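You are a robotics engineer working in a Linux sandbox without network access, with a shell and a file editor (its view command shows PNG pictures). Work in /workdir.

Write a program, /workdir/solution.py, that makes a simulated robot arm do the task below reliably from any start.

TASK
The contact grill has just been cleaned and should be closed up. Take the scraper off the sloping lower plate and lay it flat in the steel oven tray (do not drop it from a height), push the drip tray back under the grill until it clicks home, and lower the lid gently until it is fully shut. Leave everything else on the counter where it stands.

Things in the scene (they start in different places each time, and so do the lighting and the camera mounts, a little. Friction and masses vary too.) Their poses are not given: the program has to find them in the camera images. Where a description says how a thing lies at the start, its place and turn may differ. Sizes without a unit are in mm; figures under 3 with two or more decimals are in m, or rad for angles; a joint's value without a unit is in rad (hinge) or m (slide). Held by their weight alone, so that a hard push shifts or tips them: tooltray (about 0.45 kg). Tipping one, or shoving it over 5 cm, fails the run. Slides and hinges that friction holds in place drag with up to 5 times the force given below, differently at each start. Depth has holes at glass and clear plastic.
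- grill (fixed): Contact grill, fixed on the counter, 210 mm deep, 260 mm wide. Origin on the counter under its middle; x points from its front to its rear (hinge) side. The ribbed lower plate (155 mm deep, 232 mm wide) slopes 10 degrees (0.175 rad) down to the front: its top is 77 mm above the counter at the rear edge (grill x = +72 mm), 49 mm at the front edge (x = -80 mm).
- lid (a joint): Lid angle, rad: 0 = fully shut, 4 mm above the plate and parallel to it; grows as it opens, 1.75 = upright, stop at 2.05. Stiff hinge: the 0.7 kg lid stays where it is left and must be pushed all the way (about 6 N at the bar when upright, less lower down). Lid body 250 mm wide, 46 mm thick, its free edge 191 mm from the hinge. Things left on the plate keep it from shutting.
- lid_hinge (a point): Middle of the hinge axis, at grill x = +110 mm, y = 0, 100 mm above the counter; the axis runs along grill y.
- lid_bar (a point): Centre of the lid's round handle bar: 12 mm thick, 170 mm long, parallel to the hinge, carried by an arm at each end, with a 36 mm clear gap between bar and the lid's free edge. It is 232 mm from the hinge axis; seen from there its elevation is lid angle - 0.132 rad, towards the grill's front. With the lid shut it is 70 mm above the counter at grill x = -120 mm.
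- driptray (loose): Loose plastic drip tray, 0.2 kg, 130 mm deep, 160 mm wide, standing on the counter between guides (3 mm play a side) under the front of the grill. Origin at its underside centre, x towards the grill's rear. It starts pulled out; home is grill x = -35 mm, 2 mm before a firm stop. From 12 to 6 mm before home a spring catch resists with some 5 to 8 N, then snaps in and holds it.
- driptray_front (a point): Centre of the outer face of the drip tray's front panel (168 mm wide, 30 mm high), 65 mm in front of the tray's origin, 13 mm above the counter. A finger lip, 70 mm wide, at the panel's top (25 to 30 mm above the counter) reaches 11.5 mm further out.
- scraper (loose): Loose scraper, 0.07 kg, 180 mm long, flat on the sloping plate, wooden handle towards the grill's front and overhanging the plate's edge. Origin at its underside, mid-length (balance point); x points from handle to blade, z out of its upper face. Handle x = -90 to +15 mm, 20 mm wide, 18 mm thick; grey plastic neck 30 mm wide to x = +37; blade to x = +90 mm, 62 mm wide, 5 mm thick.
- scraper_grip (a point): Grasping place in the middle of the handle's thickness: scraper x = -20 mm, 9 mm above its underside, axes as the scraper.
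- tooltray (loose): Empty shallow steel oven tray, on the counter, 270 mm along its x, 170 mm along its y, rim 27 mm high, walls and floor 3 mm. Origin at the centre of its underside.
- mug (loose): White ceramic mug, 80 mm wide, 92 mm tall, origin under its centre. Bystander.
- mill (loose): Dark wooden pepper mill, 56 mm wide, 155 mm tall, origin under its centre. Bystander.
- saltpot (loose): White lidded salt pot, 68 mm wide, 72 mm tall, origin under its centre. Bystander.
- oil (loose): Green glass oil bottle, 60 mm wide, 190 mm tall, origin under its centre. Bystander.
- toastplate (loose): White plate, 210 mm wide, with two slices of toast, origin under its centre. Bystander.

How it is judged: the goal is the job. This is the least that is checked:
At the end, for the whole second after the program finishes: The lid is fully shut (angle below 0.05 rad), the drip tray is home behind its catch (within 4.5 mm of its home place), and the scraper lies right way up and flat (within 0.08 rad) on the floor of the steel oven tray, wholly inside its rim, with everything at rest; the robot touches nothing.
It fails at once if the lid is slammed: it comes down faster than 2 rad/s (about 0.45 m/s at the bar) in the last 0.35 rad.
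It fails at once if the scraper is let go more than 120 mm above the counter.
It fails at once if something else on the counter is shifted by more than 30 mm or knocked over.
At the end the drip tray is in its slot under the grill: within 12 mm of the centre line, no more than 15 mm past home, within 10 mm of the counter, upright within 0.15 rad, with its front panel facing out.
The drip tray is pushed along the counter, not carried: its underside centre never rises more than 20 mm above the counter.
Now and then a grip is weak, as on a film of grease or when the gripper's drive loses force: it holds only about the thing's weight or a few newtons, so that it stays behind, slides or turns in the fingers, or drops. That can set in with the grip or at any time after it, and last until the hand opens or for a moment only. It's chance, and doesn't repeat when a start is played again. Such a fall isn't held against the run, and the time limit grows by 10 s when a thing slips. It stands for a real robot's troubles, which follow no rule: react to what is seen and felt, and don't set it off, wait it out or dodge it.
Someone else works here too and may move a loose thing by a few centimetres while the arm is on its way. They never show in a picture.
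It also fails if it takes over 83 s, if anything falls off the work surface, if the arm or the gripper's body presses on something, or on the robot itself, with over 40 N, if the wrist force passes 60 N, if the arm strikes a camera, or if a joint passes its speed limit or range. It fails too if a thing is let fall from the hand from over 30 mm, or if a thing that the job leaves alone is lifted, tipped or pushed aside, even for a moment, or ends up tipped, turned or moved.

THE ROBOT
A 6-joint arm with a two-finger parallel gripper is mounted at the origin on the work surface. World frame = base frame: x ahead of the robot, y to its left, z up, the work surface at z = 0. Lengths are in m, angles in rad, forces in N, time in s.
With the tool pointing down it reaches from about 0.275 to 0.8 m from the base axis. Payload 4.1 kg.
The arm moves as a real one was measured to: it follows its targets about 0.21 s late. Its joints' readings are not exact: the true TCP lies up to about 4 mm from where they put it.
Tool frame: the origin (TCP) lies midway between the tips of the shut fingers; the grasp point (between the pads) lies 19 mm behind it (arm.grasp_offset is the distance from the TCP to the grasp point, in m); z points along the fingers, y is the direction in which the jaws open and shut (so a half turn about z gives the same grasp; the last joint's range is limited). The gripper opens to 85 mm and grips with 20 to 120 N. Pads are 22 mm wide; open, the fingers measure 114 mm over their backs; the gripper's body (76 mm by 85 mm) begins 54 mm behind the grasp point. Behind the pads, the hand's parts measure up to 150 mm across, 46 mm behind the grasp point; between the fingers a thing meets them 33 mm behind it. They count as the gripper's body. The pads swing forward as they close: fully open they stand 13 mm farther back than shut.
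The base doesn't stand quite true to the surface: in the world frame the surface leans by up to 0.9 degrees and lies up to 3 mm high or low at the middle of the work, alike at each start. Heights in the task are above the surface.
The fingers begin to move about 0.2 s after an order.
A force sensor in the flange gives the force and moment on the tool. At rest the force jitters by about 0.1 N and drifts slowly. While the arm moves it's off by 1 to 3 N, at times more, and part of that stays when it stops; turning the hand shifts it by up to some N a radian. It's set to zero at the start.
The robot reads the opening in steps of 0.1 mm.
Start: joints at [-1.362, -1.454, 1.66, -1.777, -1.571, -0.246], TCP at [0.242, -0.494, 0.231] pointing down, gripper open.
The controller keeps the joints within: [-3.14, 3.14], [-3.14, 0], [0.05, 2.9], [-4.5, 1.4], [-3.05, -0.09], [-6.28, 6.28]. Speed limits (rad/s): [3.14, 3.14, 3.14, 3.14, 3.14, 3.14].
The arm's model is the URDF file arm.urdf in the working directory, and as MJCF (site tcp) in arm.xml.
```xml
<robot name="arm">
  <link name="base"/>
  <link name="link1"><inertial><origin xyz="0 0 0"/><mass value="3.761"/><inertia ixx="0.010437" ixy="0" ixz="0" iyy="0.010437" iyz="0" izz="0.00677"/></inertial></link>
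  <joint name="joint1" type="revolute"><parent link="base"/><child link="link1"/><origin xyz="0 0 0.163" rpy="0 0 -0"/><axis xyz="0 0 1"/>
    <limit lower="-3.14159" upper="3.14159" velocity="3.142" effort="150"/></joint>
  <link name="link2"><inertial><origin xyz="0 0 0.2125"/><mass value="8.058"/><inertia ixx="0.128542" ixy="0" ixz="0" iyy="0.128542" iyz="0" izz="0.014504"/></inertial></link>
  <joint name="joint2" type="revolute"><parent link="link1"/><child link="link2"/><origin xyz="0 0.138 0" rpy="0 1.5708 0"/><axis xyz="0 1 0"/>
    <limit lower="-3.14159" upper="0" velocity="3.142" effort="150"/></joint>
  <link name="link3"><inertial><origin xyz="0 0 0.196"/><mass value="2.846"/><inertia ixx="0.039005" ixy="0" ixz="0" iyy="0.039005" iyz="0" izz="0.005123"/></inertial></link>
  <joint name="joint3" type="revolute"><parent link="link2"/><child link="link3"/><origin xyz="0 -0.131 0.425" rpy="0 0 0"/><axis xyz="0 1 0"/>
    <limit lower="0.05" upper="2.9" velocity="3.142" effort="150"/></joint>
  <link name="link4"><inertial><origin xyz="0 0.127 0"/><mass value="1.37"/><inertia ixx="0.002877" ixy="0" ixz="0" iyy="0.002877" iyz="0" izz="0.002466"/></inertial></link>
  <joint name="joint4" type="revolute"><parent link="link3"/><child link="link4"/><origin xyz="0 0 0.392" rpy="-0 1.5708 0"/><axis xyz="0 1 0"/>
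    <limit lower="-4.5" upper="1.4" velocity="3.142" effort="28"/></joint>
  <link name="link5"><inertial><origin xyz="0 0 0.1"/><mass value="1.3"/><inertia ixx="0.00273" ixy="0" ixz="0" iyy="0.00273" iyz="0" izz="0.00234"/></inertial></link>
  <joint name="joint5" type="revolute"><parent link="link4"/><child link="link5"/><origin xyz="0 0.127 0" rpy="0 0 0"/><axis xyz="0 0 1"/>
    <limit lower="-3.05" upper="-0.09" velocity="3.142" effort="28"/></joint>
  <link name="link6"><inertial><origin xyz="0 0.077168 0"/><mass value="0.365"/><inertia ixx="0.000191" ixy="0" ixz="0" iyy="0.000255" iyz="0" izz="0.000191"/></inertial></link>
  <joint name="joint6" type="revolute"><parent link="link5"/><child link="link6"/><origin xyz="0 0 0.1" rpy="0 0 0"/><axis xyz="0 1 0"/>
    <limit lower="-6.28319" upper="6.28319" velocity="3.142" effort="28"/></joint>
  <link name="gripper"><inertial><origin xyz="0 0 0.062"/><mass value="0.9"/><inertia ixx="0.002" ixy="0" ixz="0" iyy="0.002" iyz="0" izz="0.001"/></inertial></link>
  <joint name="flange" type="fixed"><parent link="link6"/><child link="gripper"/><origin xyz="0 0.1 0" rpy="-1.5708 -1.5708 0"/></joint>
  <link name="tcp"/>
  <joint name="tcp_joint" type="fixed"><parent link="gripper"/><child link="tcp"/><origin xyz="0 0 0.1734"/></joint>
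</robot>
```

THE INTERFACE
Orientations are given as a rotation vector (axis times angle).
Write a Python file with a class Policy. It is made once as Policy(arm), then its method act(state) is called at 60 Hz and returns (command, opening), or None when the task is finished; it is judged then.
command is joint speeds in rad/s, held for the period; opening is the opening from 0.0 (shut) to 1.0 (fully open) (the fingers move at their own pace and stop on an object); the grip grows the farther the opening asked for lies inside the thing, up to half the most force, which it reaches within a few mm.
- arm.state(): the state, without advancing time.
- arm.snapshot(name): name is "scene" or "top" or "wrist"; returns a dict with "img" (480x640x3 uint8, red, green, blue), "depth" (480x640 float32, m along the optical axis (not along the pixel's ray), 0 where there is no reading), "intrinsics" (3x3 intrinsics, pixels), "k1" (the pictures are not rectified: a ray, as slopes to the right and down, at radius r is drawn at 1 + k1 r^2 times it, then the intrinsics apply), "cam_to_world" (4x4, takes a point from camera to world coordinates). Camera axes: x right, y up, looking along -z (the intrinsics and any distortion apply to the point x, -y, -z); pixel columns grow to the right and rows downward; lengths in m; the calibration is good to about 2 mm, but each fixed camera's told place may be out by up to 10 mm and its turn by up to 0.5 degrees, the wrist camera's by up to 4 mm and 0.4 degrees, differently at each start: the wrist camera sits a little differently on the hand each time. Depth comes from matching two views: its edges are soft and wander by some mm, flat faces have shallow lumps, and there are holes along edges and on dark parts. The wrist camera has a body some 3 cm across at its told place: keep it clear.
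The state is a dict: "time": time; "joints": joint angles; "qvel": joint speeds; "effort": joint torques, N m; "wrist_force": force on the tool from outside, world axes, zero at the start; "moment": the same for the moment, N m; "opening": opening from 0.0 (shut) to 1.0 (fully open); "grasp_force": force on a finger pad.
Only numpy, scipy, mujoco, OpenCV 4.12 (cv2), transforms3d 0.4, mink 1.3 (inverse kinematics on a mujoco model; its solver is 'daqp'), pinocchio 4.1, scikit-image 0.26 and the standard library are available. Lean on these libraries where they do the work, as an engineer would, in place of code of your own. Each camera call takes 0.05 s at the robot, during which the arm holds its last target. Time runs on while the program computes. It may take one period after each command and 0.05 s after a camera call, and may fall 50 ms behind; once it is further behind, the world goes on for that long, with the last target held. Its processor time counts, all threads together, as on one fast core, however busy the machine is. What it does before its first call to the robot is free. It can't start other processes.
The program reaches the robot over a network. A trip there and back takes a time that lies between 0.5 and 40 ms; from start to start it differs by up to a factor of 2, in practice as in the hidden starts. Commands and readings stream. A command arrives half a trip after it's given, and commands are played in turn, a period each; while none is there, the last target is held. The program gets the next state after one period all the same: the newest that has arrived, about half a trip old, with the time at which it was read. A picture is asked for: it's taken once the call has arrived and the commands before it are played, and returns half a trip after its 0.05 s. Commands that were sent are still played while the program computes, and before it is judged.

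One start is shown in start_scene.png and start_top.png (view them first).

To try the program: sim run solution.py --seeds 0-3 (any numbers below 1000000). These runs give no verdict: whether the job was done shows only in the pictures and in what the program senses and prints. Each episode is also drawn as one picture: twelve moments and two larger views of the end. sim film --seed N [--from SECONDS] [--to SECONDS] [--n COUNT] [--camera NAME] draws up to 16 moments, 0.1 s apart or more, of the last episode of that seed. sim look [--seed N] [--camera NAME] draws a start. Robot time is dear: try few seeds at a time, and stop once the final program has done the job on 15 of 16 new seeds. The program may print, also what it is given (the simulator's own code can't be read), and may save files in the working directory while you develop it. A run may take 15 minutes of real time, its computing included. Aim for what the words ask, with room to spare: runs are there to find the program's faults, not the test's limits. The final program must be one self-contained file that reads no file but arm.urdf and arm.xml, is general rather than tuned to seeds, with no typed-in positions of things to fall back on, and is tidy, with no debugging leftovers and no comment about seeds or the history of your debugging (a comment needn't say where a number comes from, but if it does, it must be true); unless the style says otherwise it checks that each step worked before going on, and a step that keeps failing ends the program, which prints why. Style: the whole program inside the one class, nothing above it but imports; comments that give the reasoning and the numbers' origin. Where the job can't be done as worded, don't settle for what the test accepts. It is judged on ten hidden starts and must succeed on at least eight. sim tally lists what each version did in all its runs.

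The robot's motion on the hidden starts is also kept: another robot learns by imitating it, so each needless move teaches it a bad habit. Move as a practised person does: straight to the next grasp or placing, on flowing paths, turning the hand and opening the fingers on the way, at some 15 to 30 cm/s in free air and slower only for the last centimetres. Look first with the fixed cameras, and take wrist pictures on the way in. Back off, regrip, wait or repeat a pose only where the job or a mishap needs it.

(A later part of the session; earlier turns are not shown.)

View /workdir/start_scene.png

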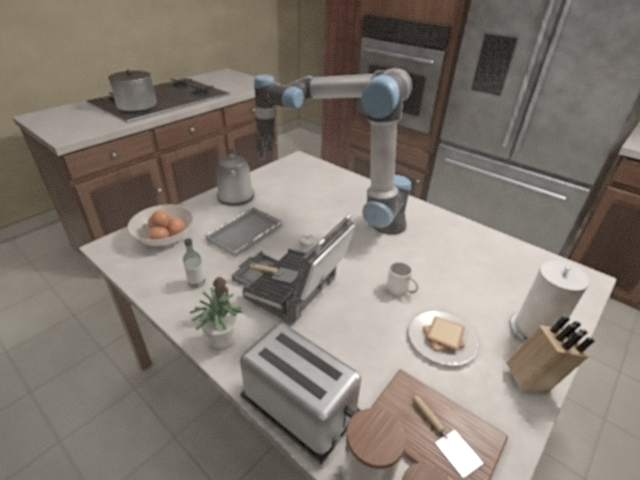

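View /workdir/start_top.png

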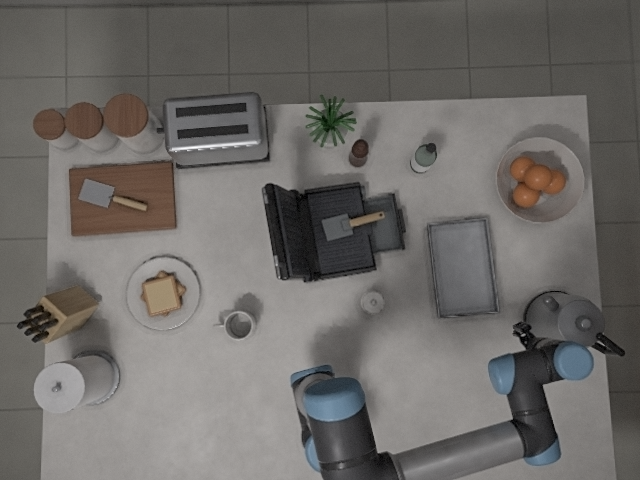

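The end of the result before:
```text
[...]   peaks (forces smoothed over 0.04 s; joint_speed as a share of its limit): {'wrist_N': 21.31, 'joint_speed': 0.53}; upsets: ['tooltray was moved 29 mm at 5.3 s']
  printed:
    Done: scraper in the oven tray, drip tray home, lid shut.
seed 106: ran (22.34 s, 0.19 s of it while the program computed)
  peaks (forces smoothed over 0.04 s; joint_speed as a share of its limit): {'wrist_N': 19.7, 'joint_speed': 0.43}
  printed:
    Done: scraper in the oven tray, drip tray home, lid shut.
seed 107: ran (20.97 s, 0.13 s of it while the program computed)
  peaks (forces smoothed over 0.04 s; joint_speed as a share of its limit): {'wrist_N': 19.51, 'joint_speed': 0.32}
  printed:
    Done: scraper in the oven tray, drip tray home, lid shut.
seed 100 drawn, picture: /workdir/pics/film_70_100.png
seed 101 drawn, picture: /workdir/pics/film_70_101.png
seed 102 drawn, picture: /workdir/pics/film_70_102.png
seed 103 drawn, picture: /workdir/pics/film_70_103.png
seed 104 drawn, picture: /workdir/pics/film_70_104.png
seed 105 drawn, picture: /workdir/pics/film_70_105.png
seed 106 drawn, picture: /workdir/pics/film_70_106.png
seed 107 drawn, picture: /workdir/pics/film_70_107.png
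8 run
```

```bash
cd /workdir; sim run solution.py --seeds 108-115 | tee o.txt | grep -v drawn; python - <<'E'
import cv2,numpy as np,glob,re
for n,r in (('m.png',range(100,108)),('m2.png',range(108,116))):
    I=[]
    for s in r:
        f=sorted(glob.glob(f'pics/film_*_{s}.png'))[-1];i=cv2.imread(f)[675:];i=np.hstack([cv2.resize(i[:,:600],(400,300)),cv2.resize(i[70:340,680:1160],(533,300))]);cv2.putText(i,str(s),(410,25),0,.8,(0,255,255),2);I.append(i)
    cv2.imwrite(n,np.vstack([np.hstack(I[k:k+2]) for k in range(0,8,2)]))
E
```

View /workdir/m.png

View /workdir/m2.png

```text
seed 108: ran (20.55 s, 0.91 s of it while the program computed)
  peaks (forces smoothed over 0.04 s; joint_speed as a share of its limit): {'wrist_N': 22.84, 'joint_speed': 0.56}; upsets: ['tooltray was moved 27 mm at 1.8 s']
  printed:
    Done: scraper in the oven tray, drip tray home, lid shut.
seed 109: ran (21.69 s, 0.89 s of it while the program computed)
  peaks (forces smoothed over 0.04 s; joint_speed as a share of its limit): {'wrist_N': 19.76, 'joint_speed': 0.5}
  printed:
    Done: scraper in the oven tray, drip tray home, lid shut.
seed 110: ran (21.42 s, 0.88 s of it while the program computed)
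  peaks (forces smoothed over 0.04 s; joint_speed as a share of its limit): {'wrist_N': 20.31, 'joint_speed': 0.46}
  printed:
    Done: scraper in the oven tray, drip tray home, lid shut.
seed 111: ran (20.62 s, 0.82 s of it while the program computed)
  peaks (forces smoothed over 0.04 s; joint_speed as a share of its limit): {'wrist_N': 20.66, 'joint_speed': 0.45}
  printed:
    Done: scraper in the oven tray, drip tray home, lid shut.
seed 112: ran (21.02 s, 0.13 s of it while the program computed)
  peaks (forces smoothed over 0.04 s; joint_speed as a share of its limit): {'wrist_N': 21.28, 'joint_speed': 0.45}
  printed:
    Done: scraper in the oven tray, drip tray home, lid shut.
seed 113: ran (20.91 s, 0.23 s of it while the program computed)
  peaks (forces smoothed over 0.04 s; joint_speed as a share of its limit): {'wrist_N': 17.91, 'joint_speed': 0.5}
  printed:
    Done: scraper in the oven tray, drip tray home, lid shut.
seed 114: ran (20.78 s, 0.29 s of it while the program computed)
  peaks (forces smoothed over 0.04 s; joint_speed as a share of its limit): {'wrist_N': 19.66, 'joint_speed': 0.35}
  printed:
    Done: scraper in the oven tray, drip tray home, lid shut.
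seed 115: ran (20.91 s, 0.48 s of it while the program computed)
  peaks (forces smoothed over 0.04 s; joint_speed as a share of its limit): {'wrist_N': 35.27, 'joint_speed': 0.33}
  printed:
    Done: scraper in the oven tray, drip tray home, lid shut.
8 run
```

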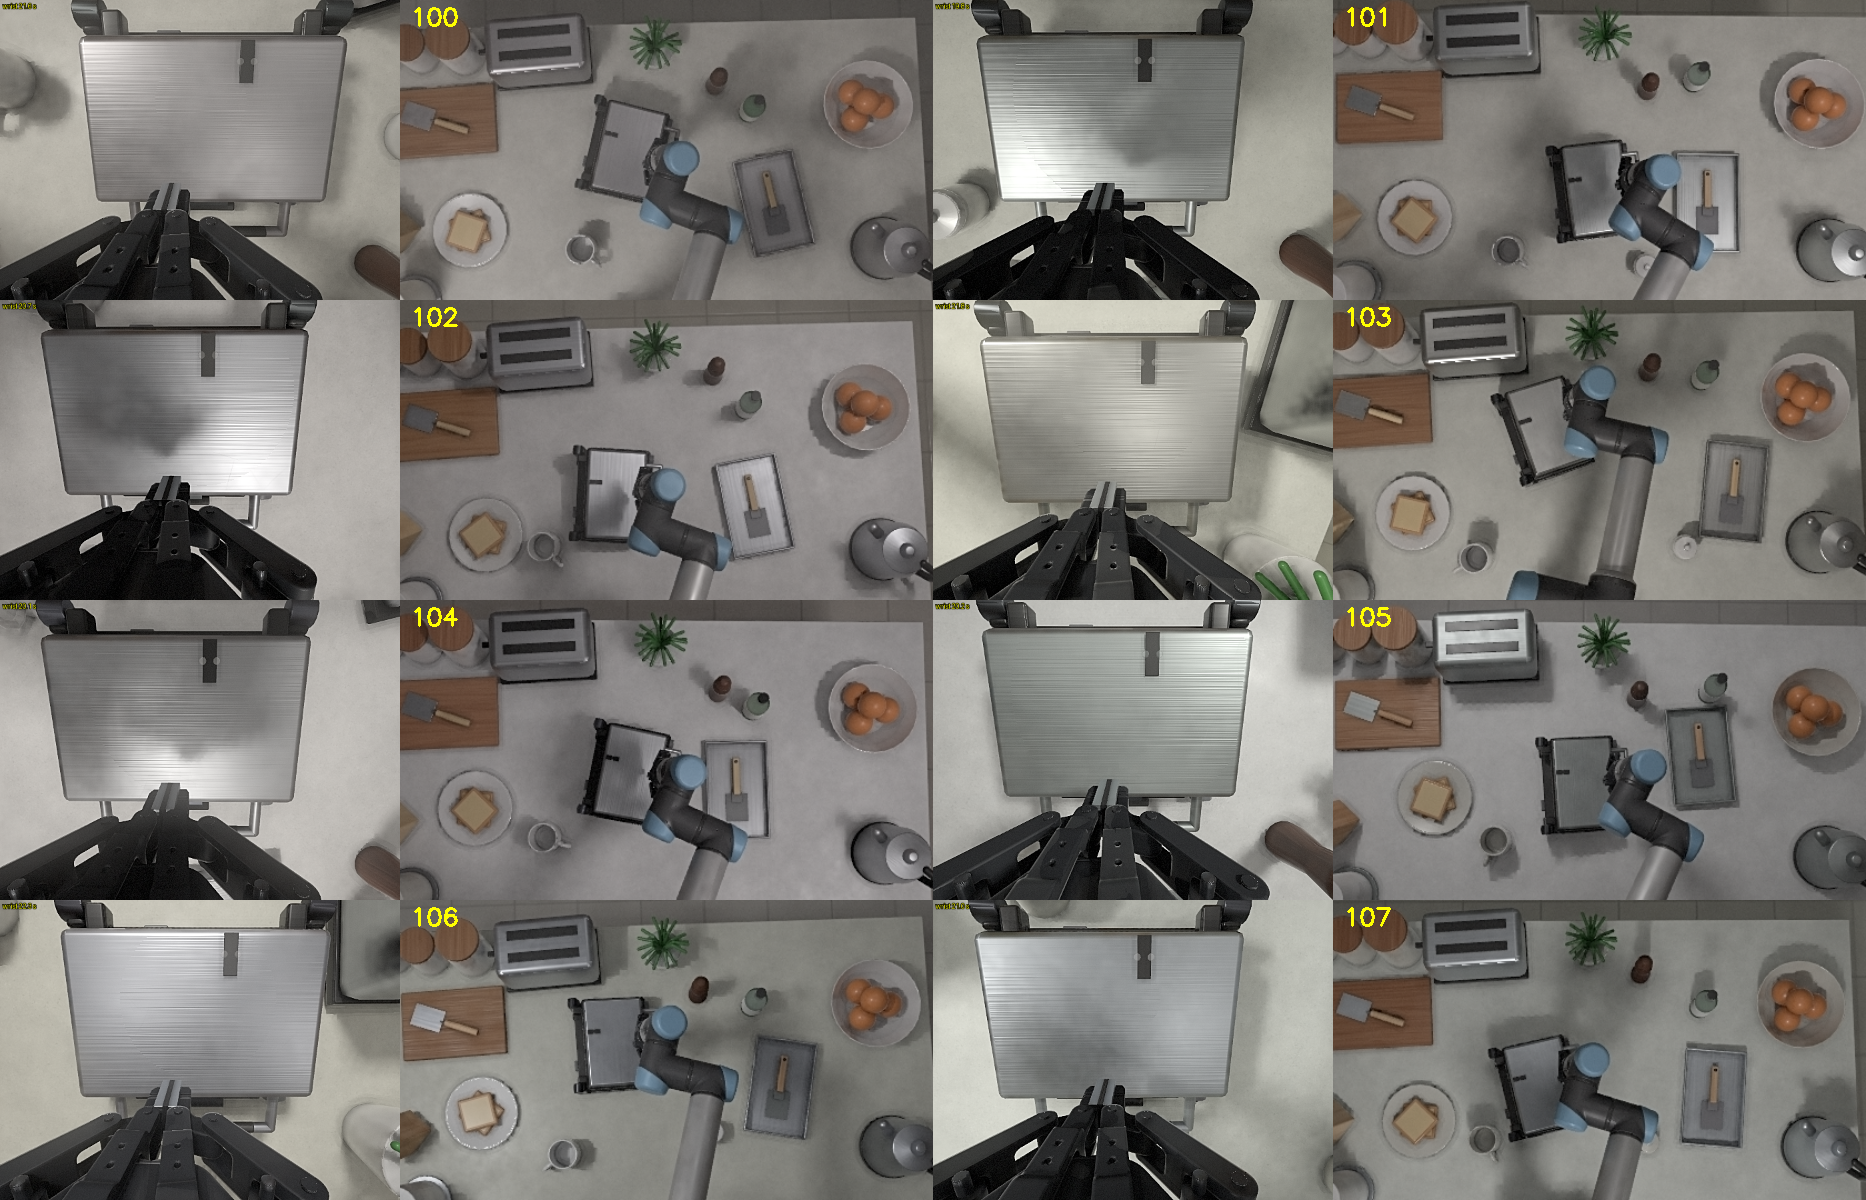

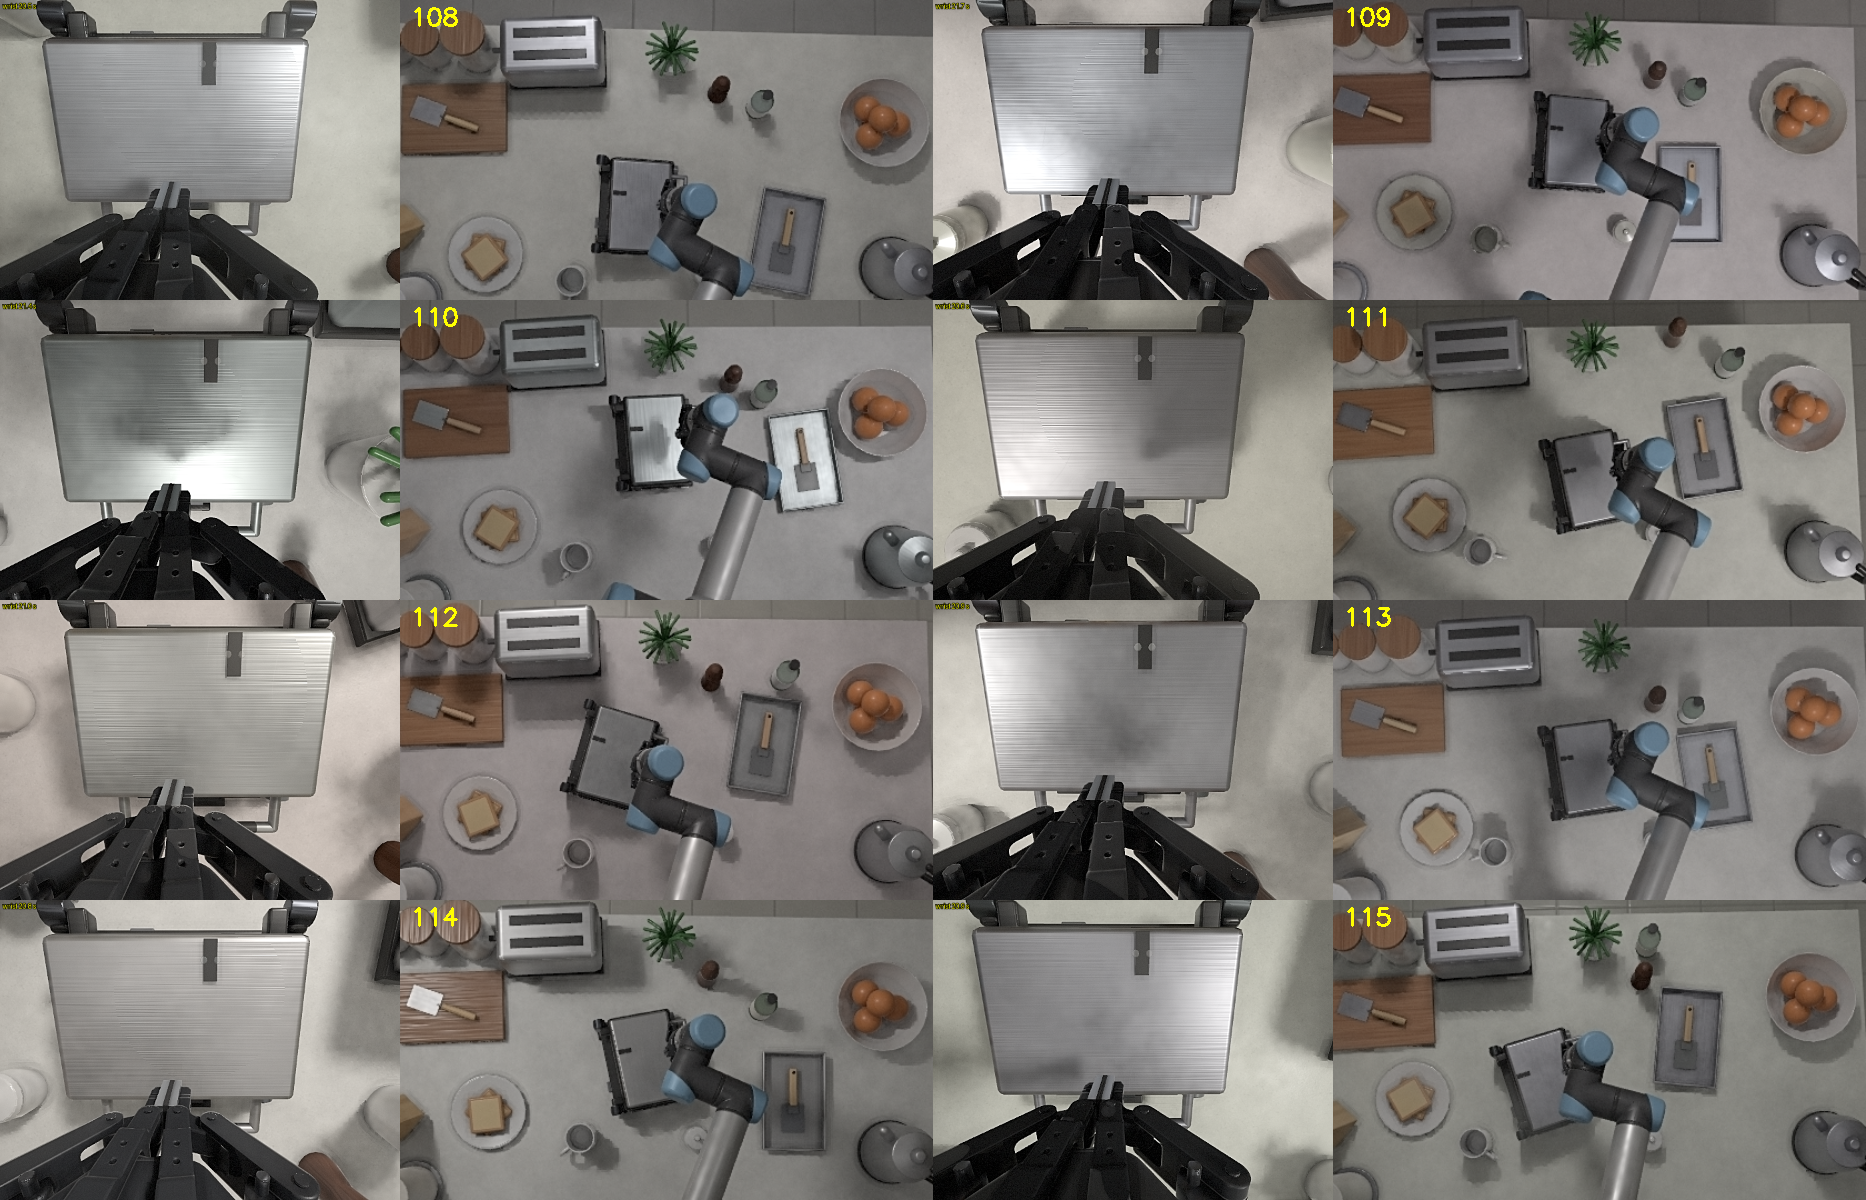

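```bash
cd /workdir; for s in $(seq 100 115); do sim film --seed $s --from 0 --to 19.5 --n 2 --camera top; done > f.txt; sim film --seed 115 --from 3.8 --to 19.3 --n 16 --camera wrist; python - <<'E'
import cv2,numpy as np
R=[]
for l in open('f.txt'):
    i=cv2.imread(l.split()[-1]);h=i.shape[0];w=h*4//3;a,b=i[:,:w],i[:,w:2*w];R.append(cv2.resize(cv2.absdiff(a,b).max(2).astype('f4')*4,(480,360)).clip(0,255).astype('u1')[40:300])
print(i.shape);cv2.imwrite('m.png',np.vstack([np.hstack(R[k:k+4]) for k in range(0,16,4)]))
E
sim tally solution.py | tail -8; ls pics/part*115*
```

View /workdir/m.png

```text
picture: /workdir/pics/part_19_115.png
(450, 1200, 3)
version 5, dbg.py: 4 runs, on seeds 3-6; peak wrist force 62 N, highest fall 52 mm, largest shift of a thing to be left alone 0 mm
version 6, grab.py: 20 runs, on seeds 6-25; peak wrist force 0 N, highest fall 0 mm, largest shift of a thing to be left alone 0 mm
version 7, dbg.py: 6 runs, on seeds 6-7,10,14,17-18; peak wrist force 20 N, highest fall 39 mm, largest shift of a thing to be left alone 0 mm
version 8, dbg.py: 4 runs, on seeds 8-9,11-12; peak wrist force 20 N, highest fall 10 mm, largest shift of a thing to be left alone 0 mm
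version 9, dbg.py: 4 runs, on seeds 11-13,15; peak wrist force 33 N, highest fall 18 mm, largest shift of a thing to be left alone 12 mm
version 10, dbg.py: 4 runs, on seeds 11,13,16,19; peak wrist force 12 N, highest fall 10 mm, largest shift of a thing to be left alone 0 mm
version 11, dbg.py: 6 runs, on seeds 10,14,22,27-28,33; peak wrist force 21 N, highest fall 0 mm, largest shift of a thing to be left alone 0 mm
version 12, solution.py as it stands: 16 runs, on seeds 100-115; peak wrist force 35 N, highest fall 0 mm, largest shift of a thing to be left alone 0 mm
pics/part_18_115.png
pics/part_19_115.png
```

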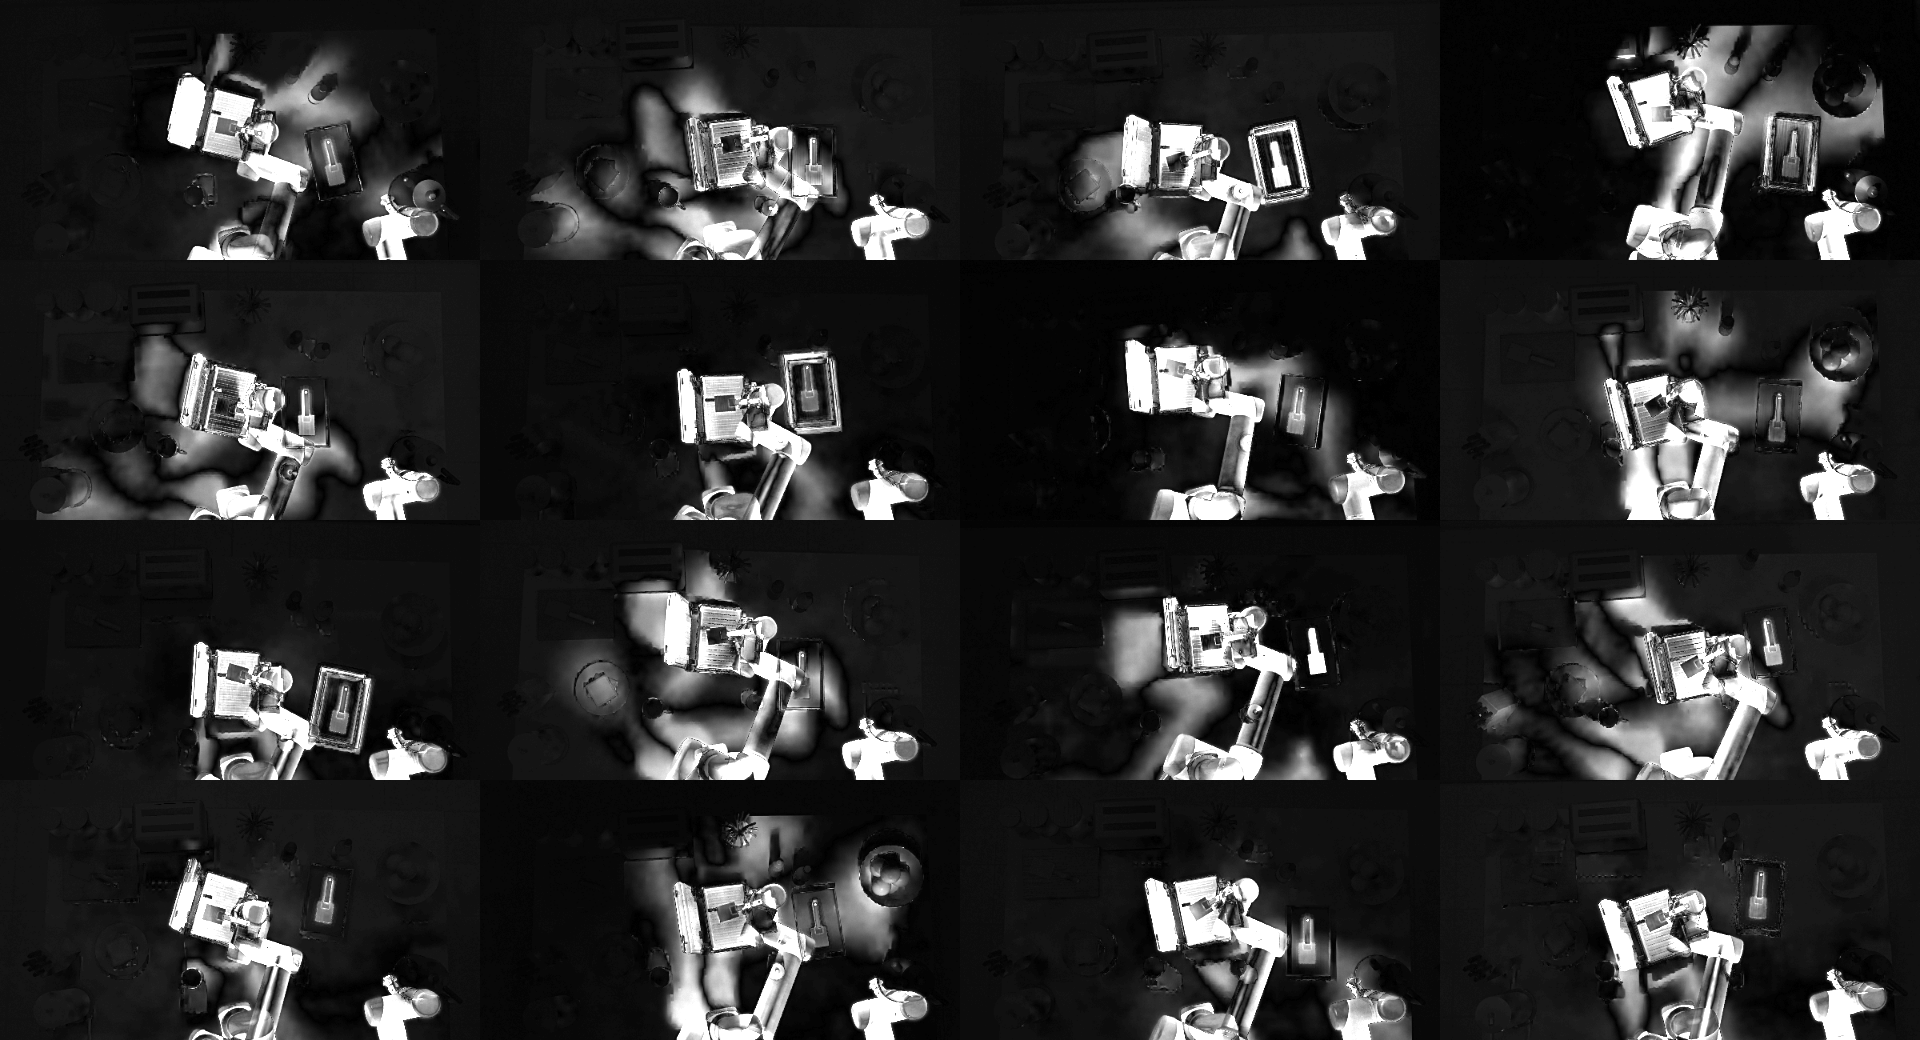

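View /workdir/pics/part_19_115.png

```bash
cd /workdir; sim tally | head -5; rm -rf data __pycache__ e[0-9]*.py ex1.py ed.py core.py grab.py dbg.py mk.py inj_*.py off*.py v[12].py an.py mg.py pl.py sh.py st.py sweep.py u.py m.png m2.png p.out f.txt g.txt o.txt looks.txt; ls; grep -n -i -E "seed|debug|pickle|open\(" solution.py; wc -l solution.py
```

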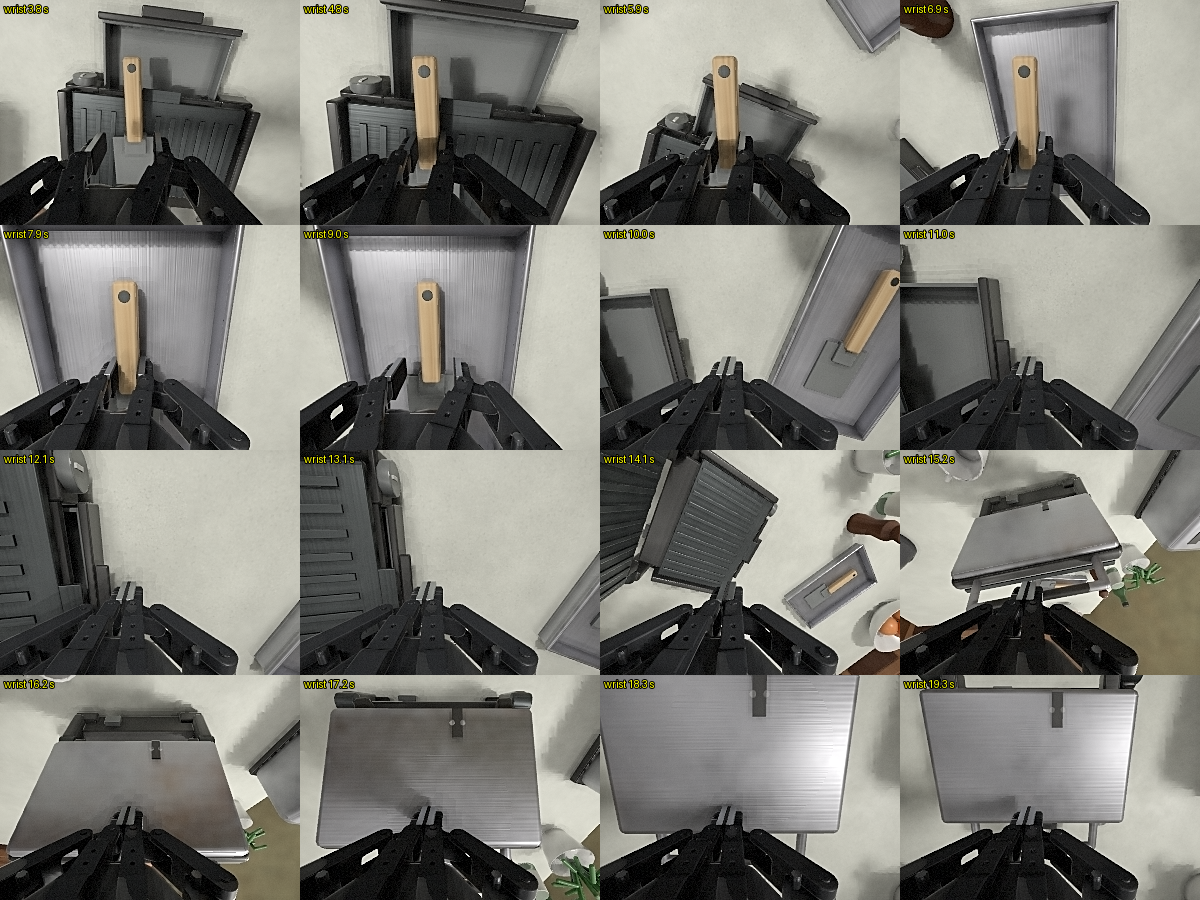

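```text
version 1, grab.py: 4 runs, on seeds 0-3; peak wrist force 0 N, highest fall 0 mm, largest shift of a thing to be left alone 0 mm
version 2, ex1.py: 3 runs, on seeds 0-2; peak wrist force 1 N, highest fall 0 mm, largest shift of a thing to be left alone 0 mm
version 3, dbg.py: 3 runs, on seeds 0-2; peak wrist force 46 N, highest fall 0 mm, largest shift of a thing to be left alone 0 mm
version 4, dbg.py: 4 runs, on seeds 0,2,21,23; peak wrist force 21 N, highest fall 0 mm, largest shift of a thing to be left alone 0 mm
version 5, dbg.py: 4 runs, on seeds 3-6; peak wrist force 62 N, highest fall 52 mm, largest shift of a thing to be left alone 0 mm
arm.urdf
arm.xml
pics
solution.py
start_scene.png
start_top.png
952 solution.py
```

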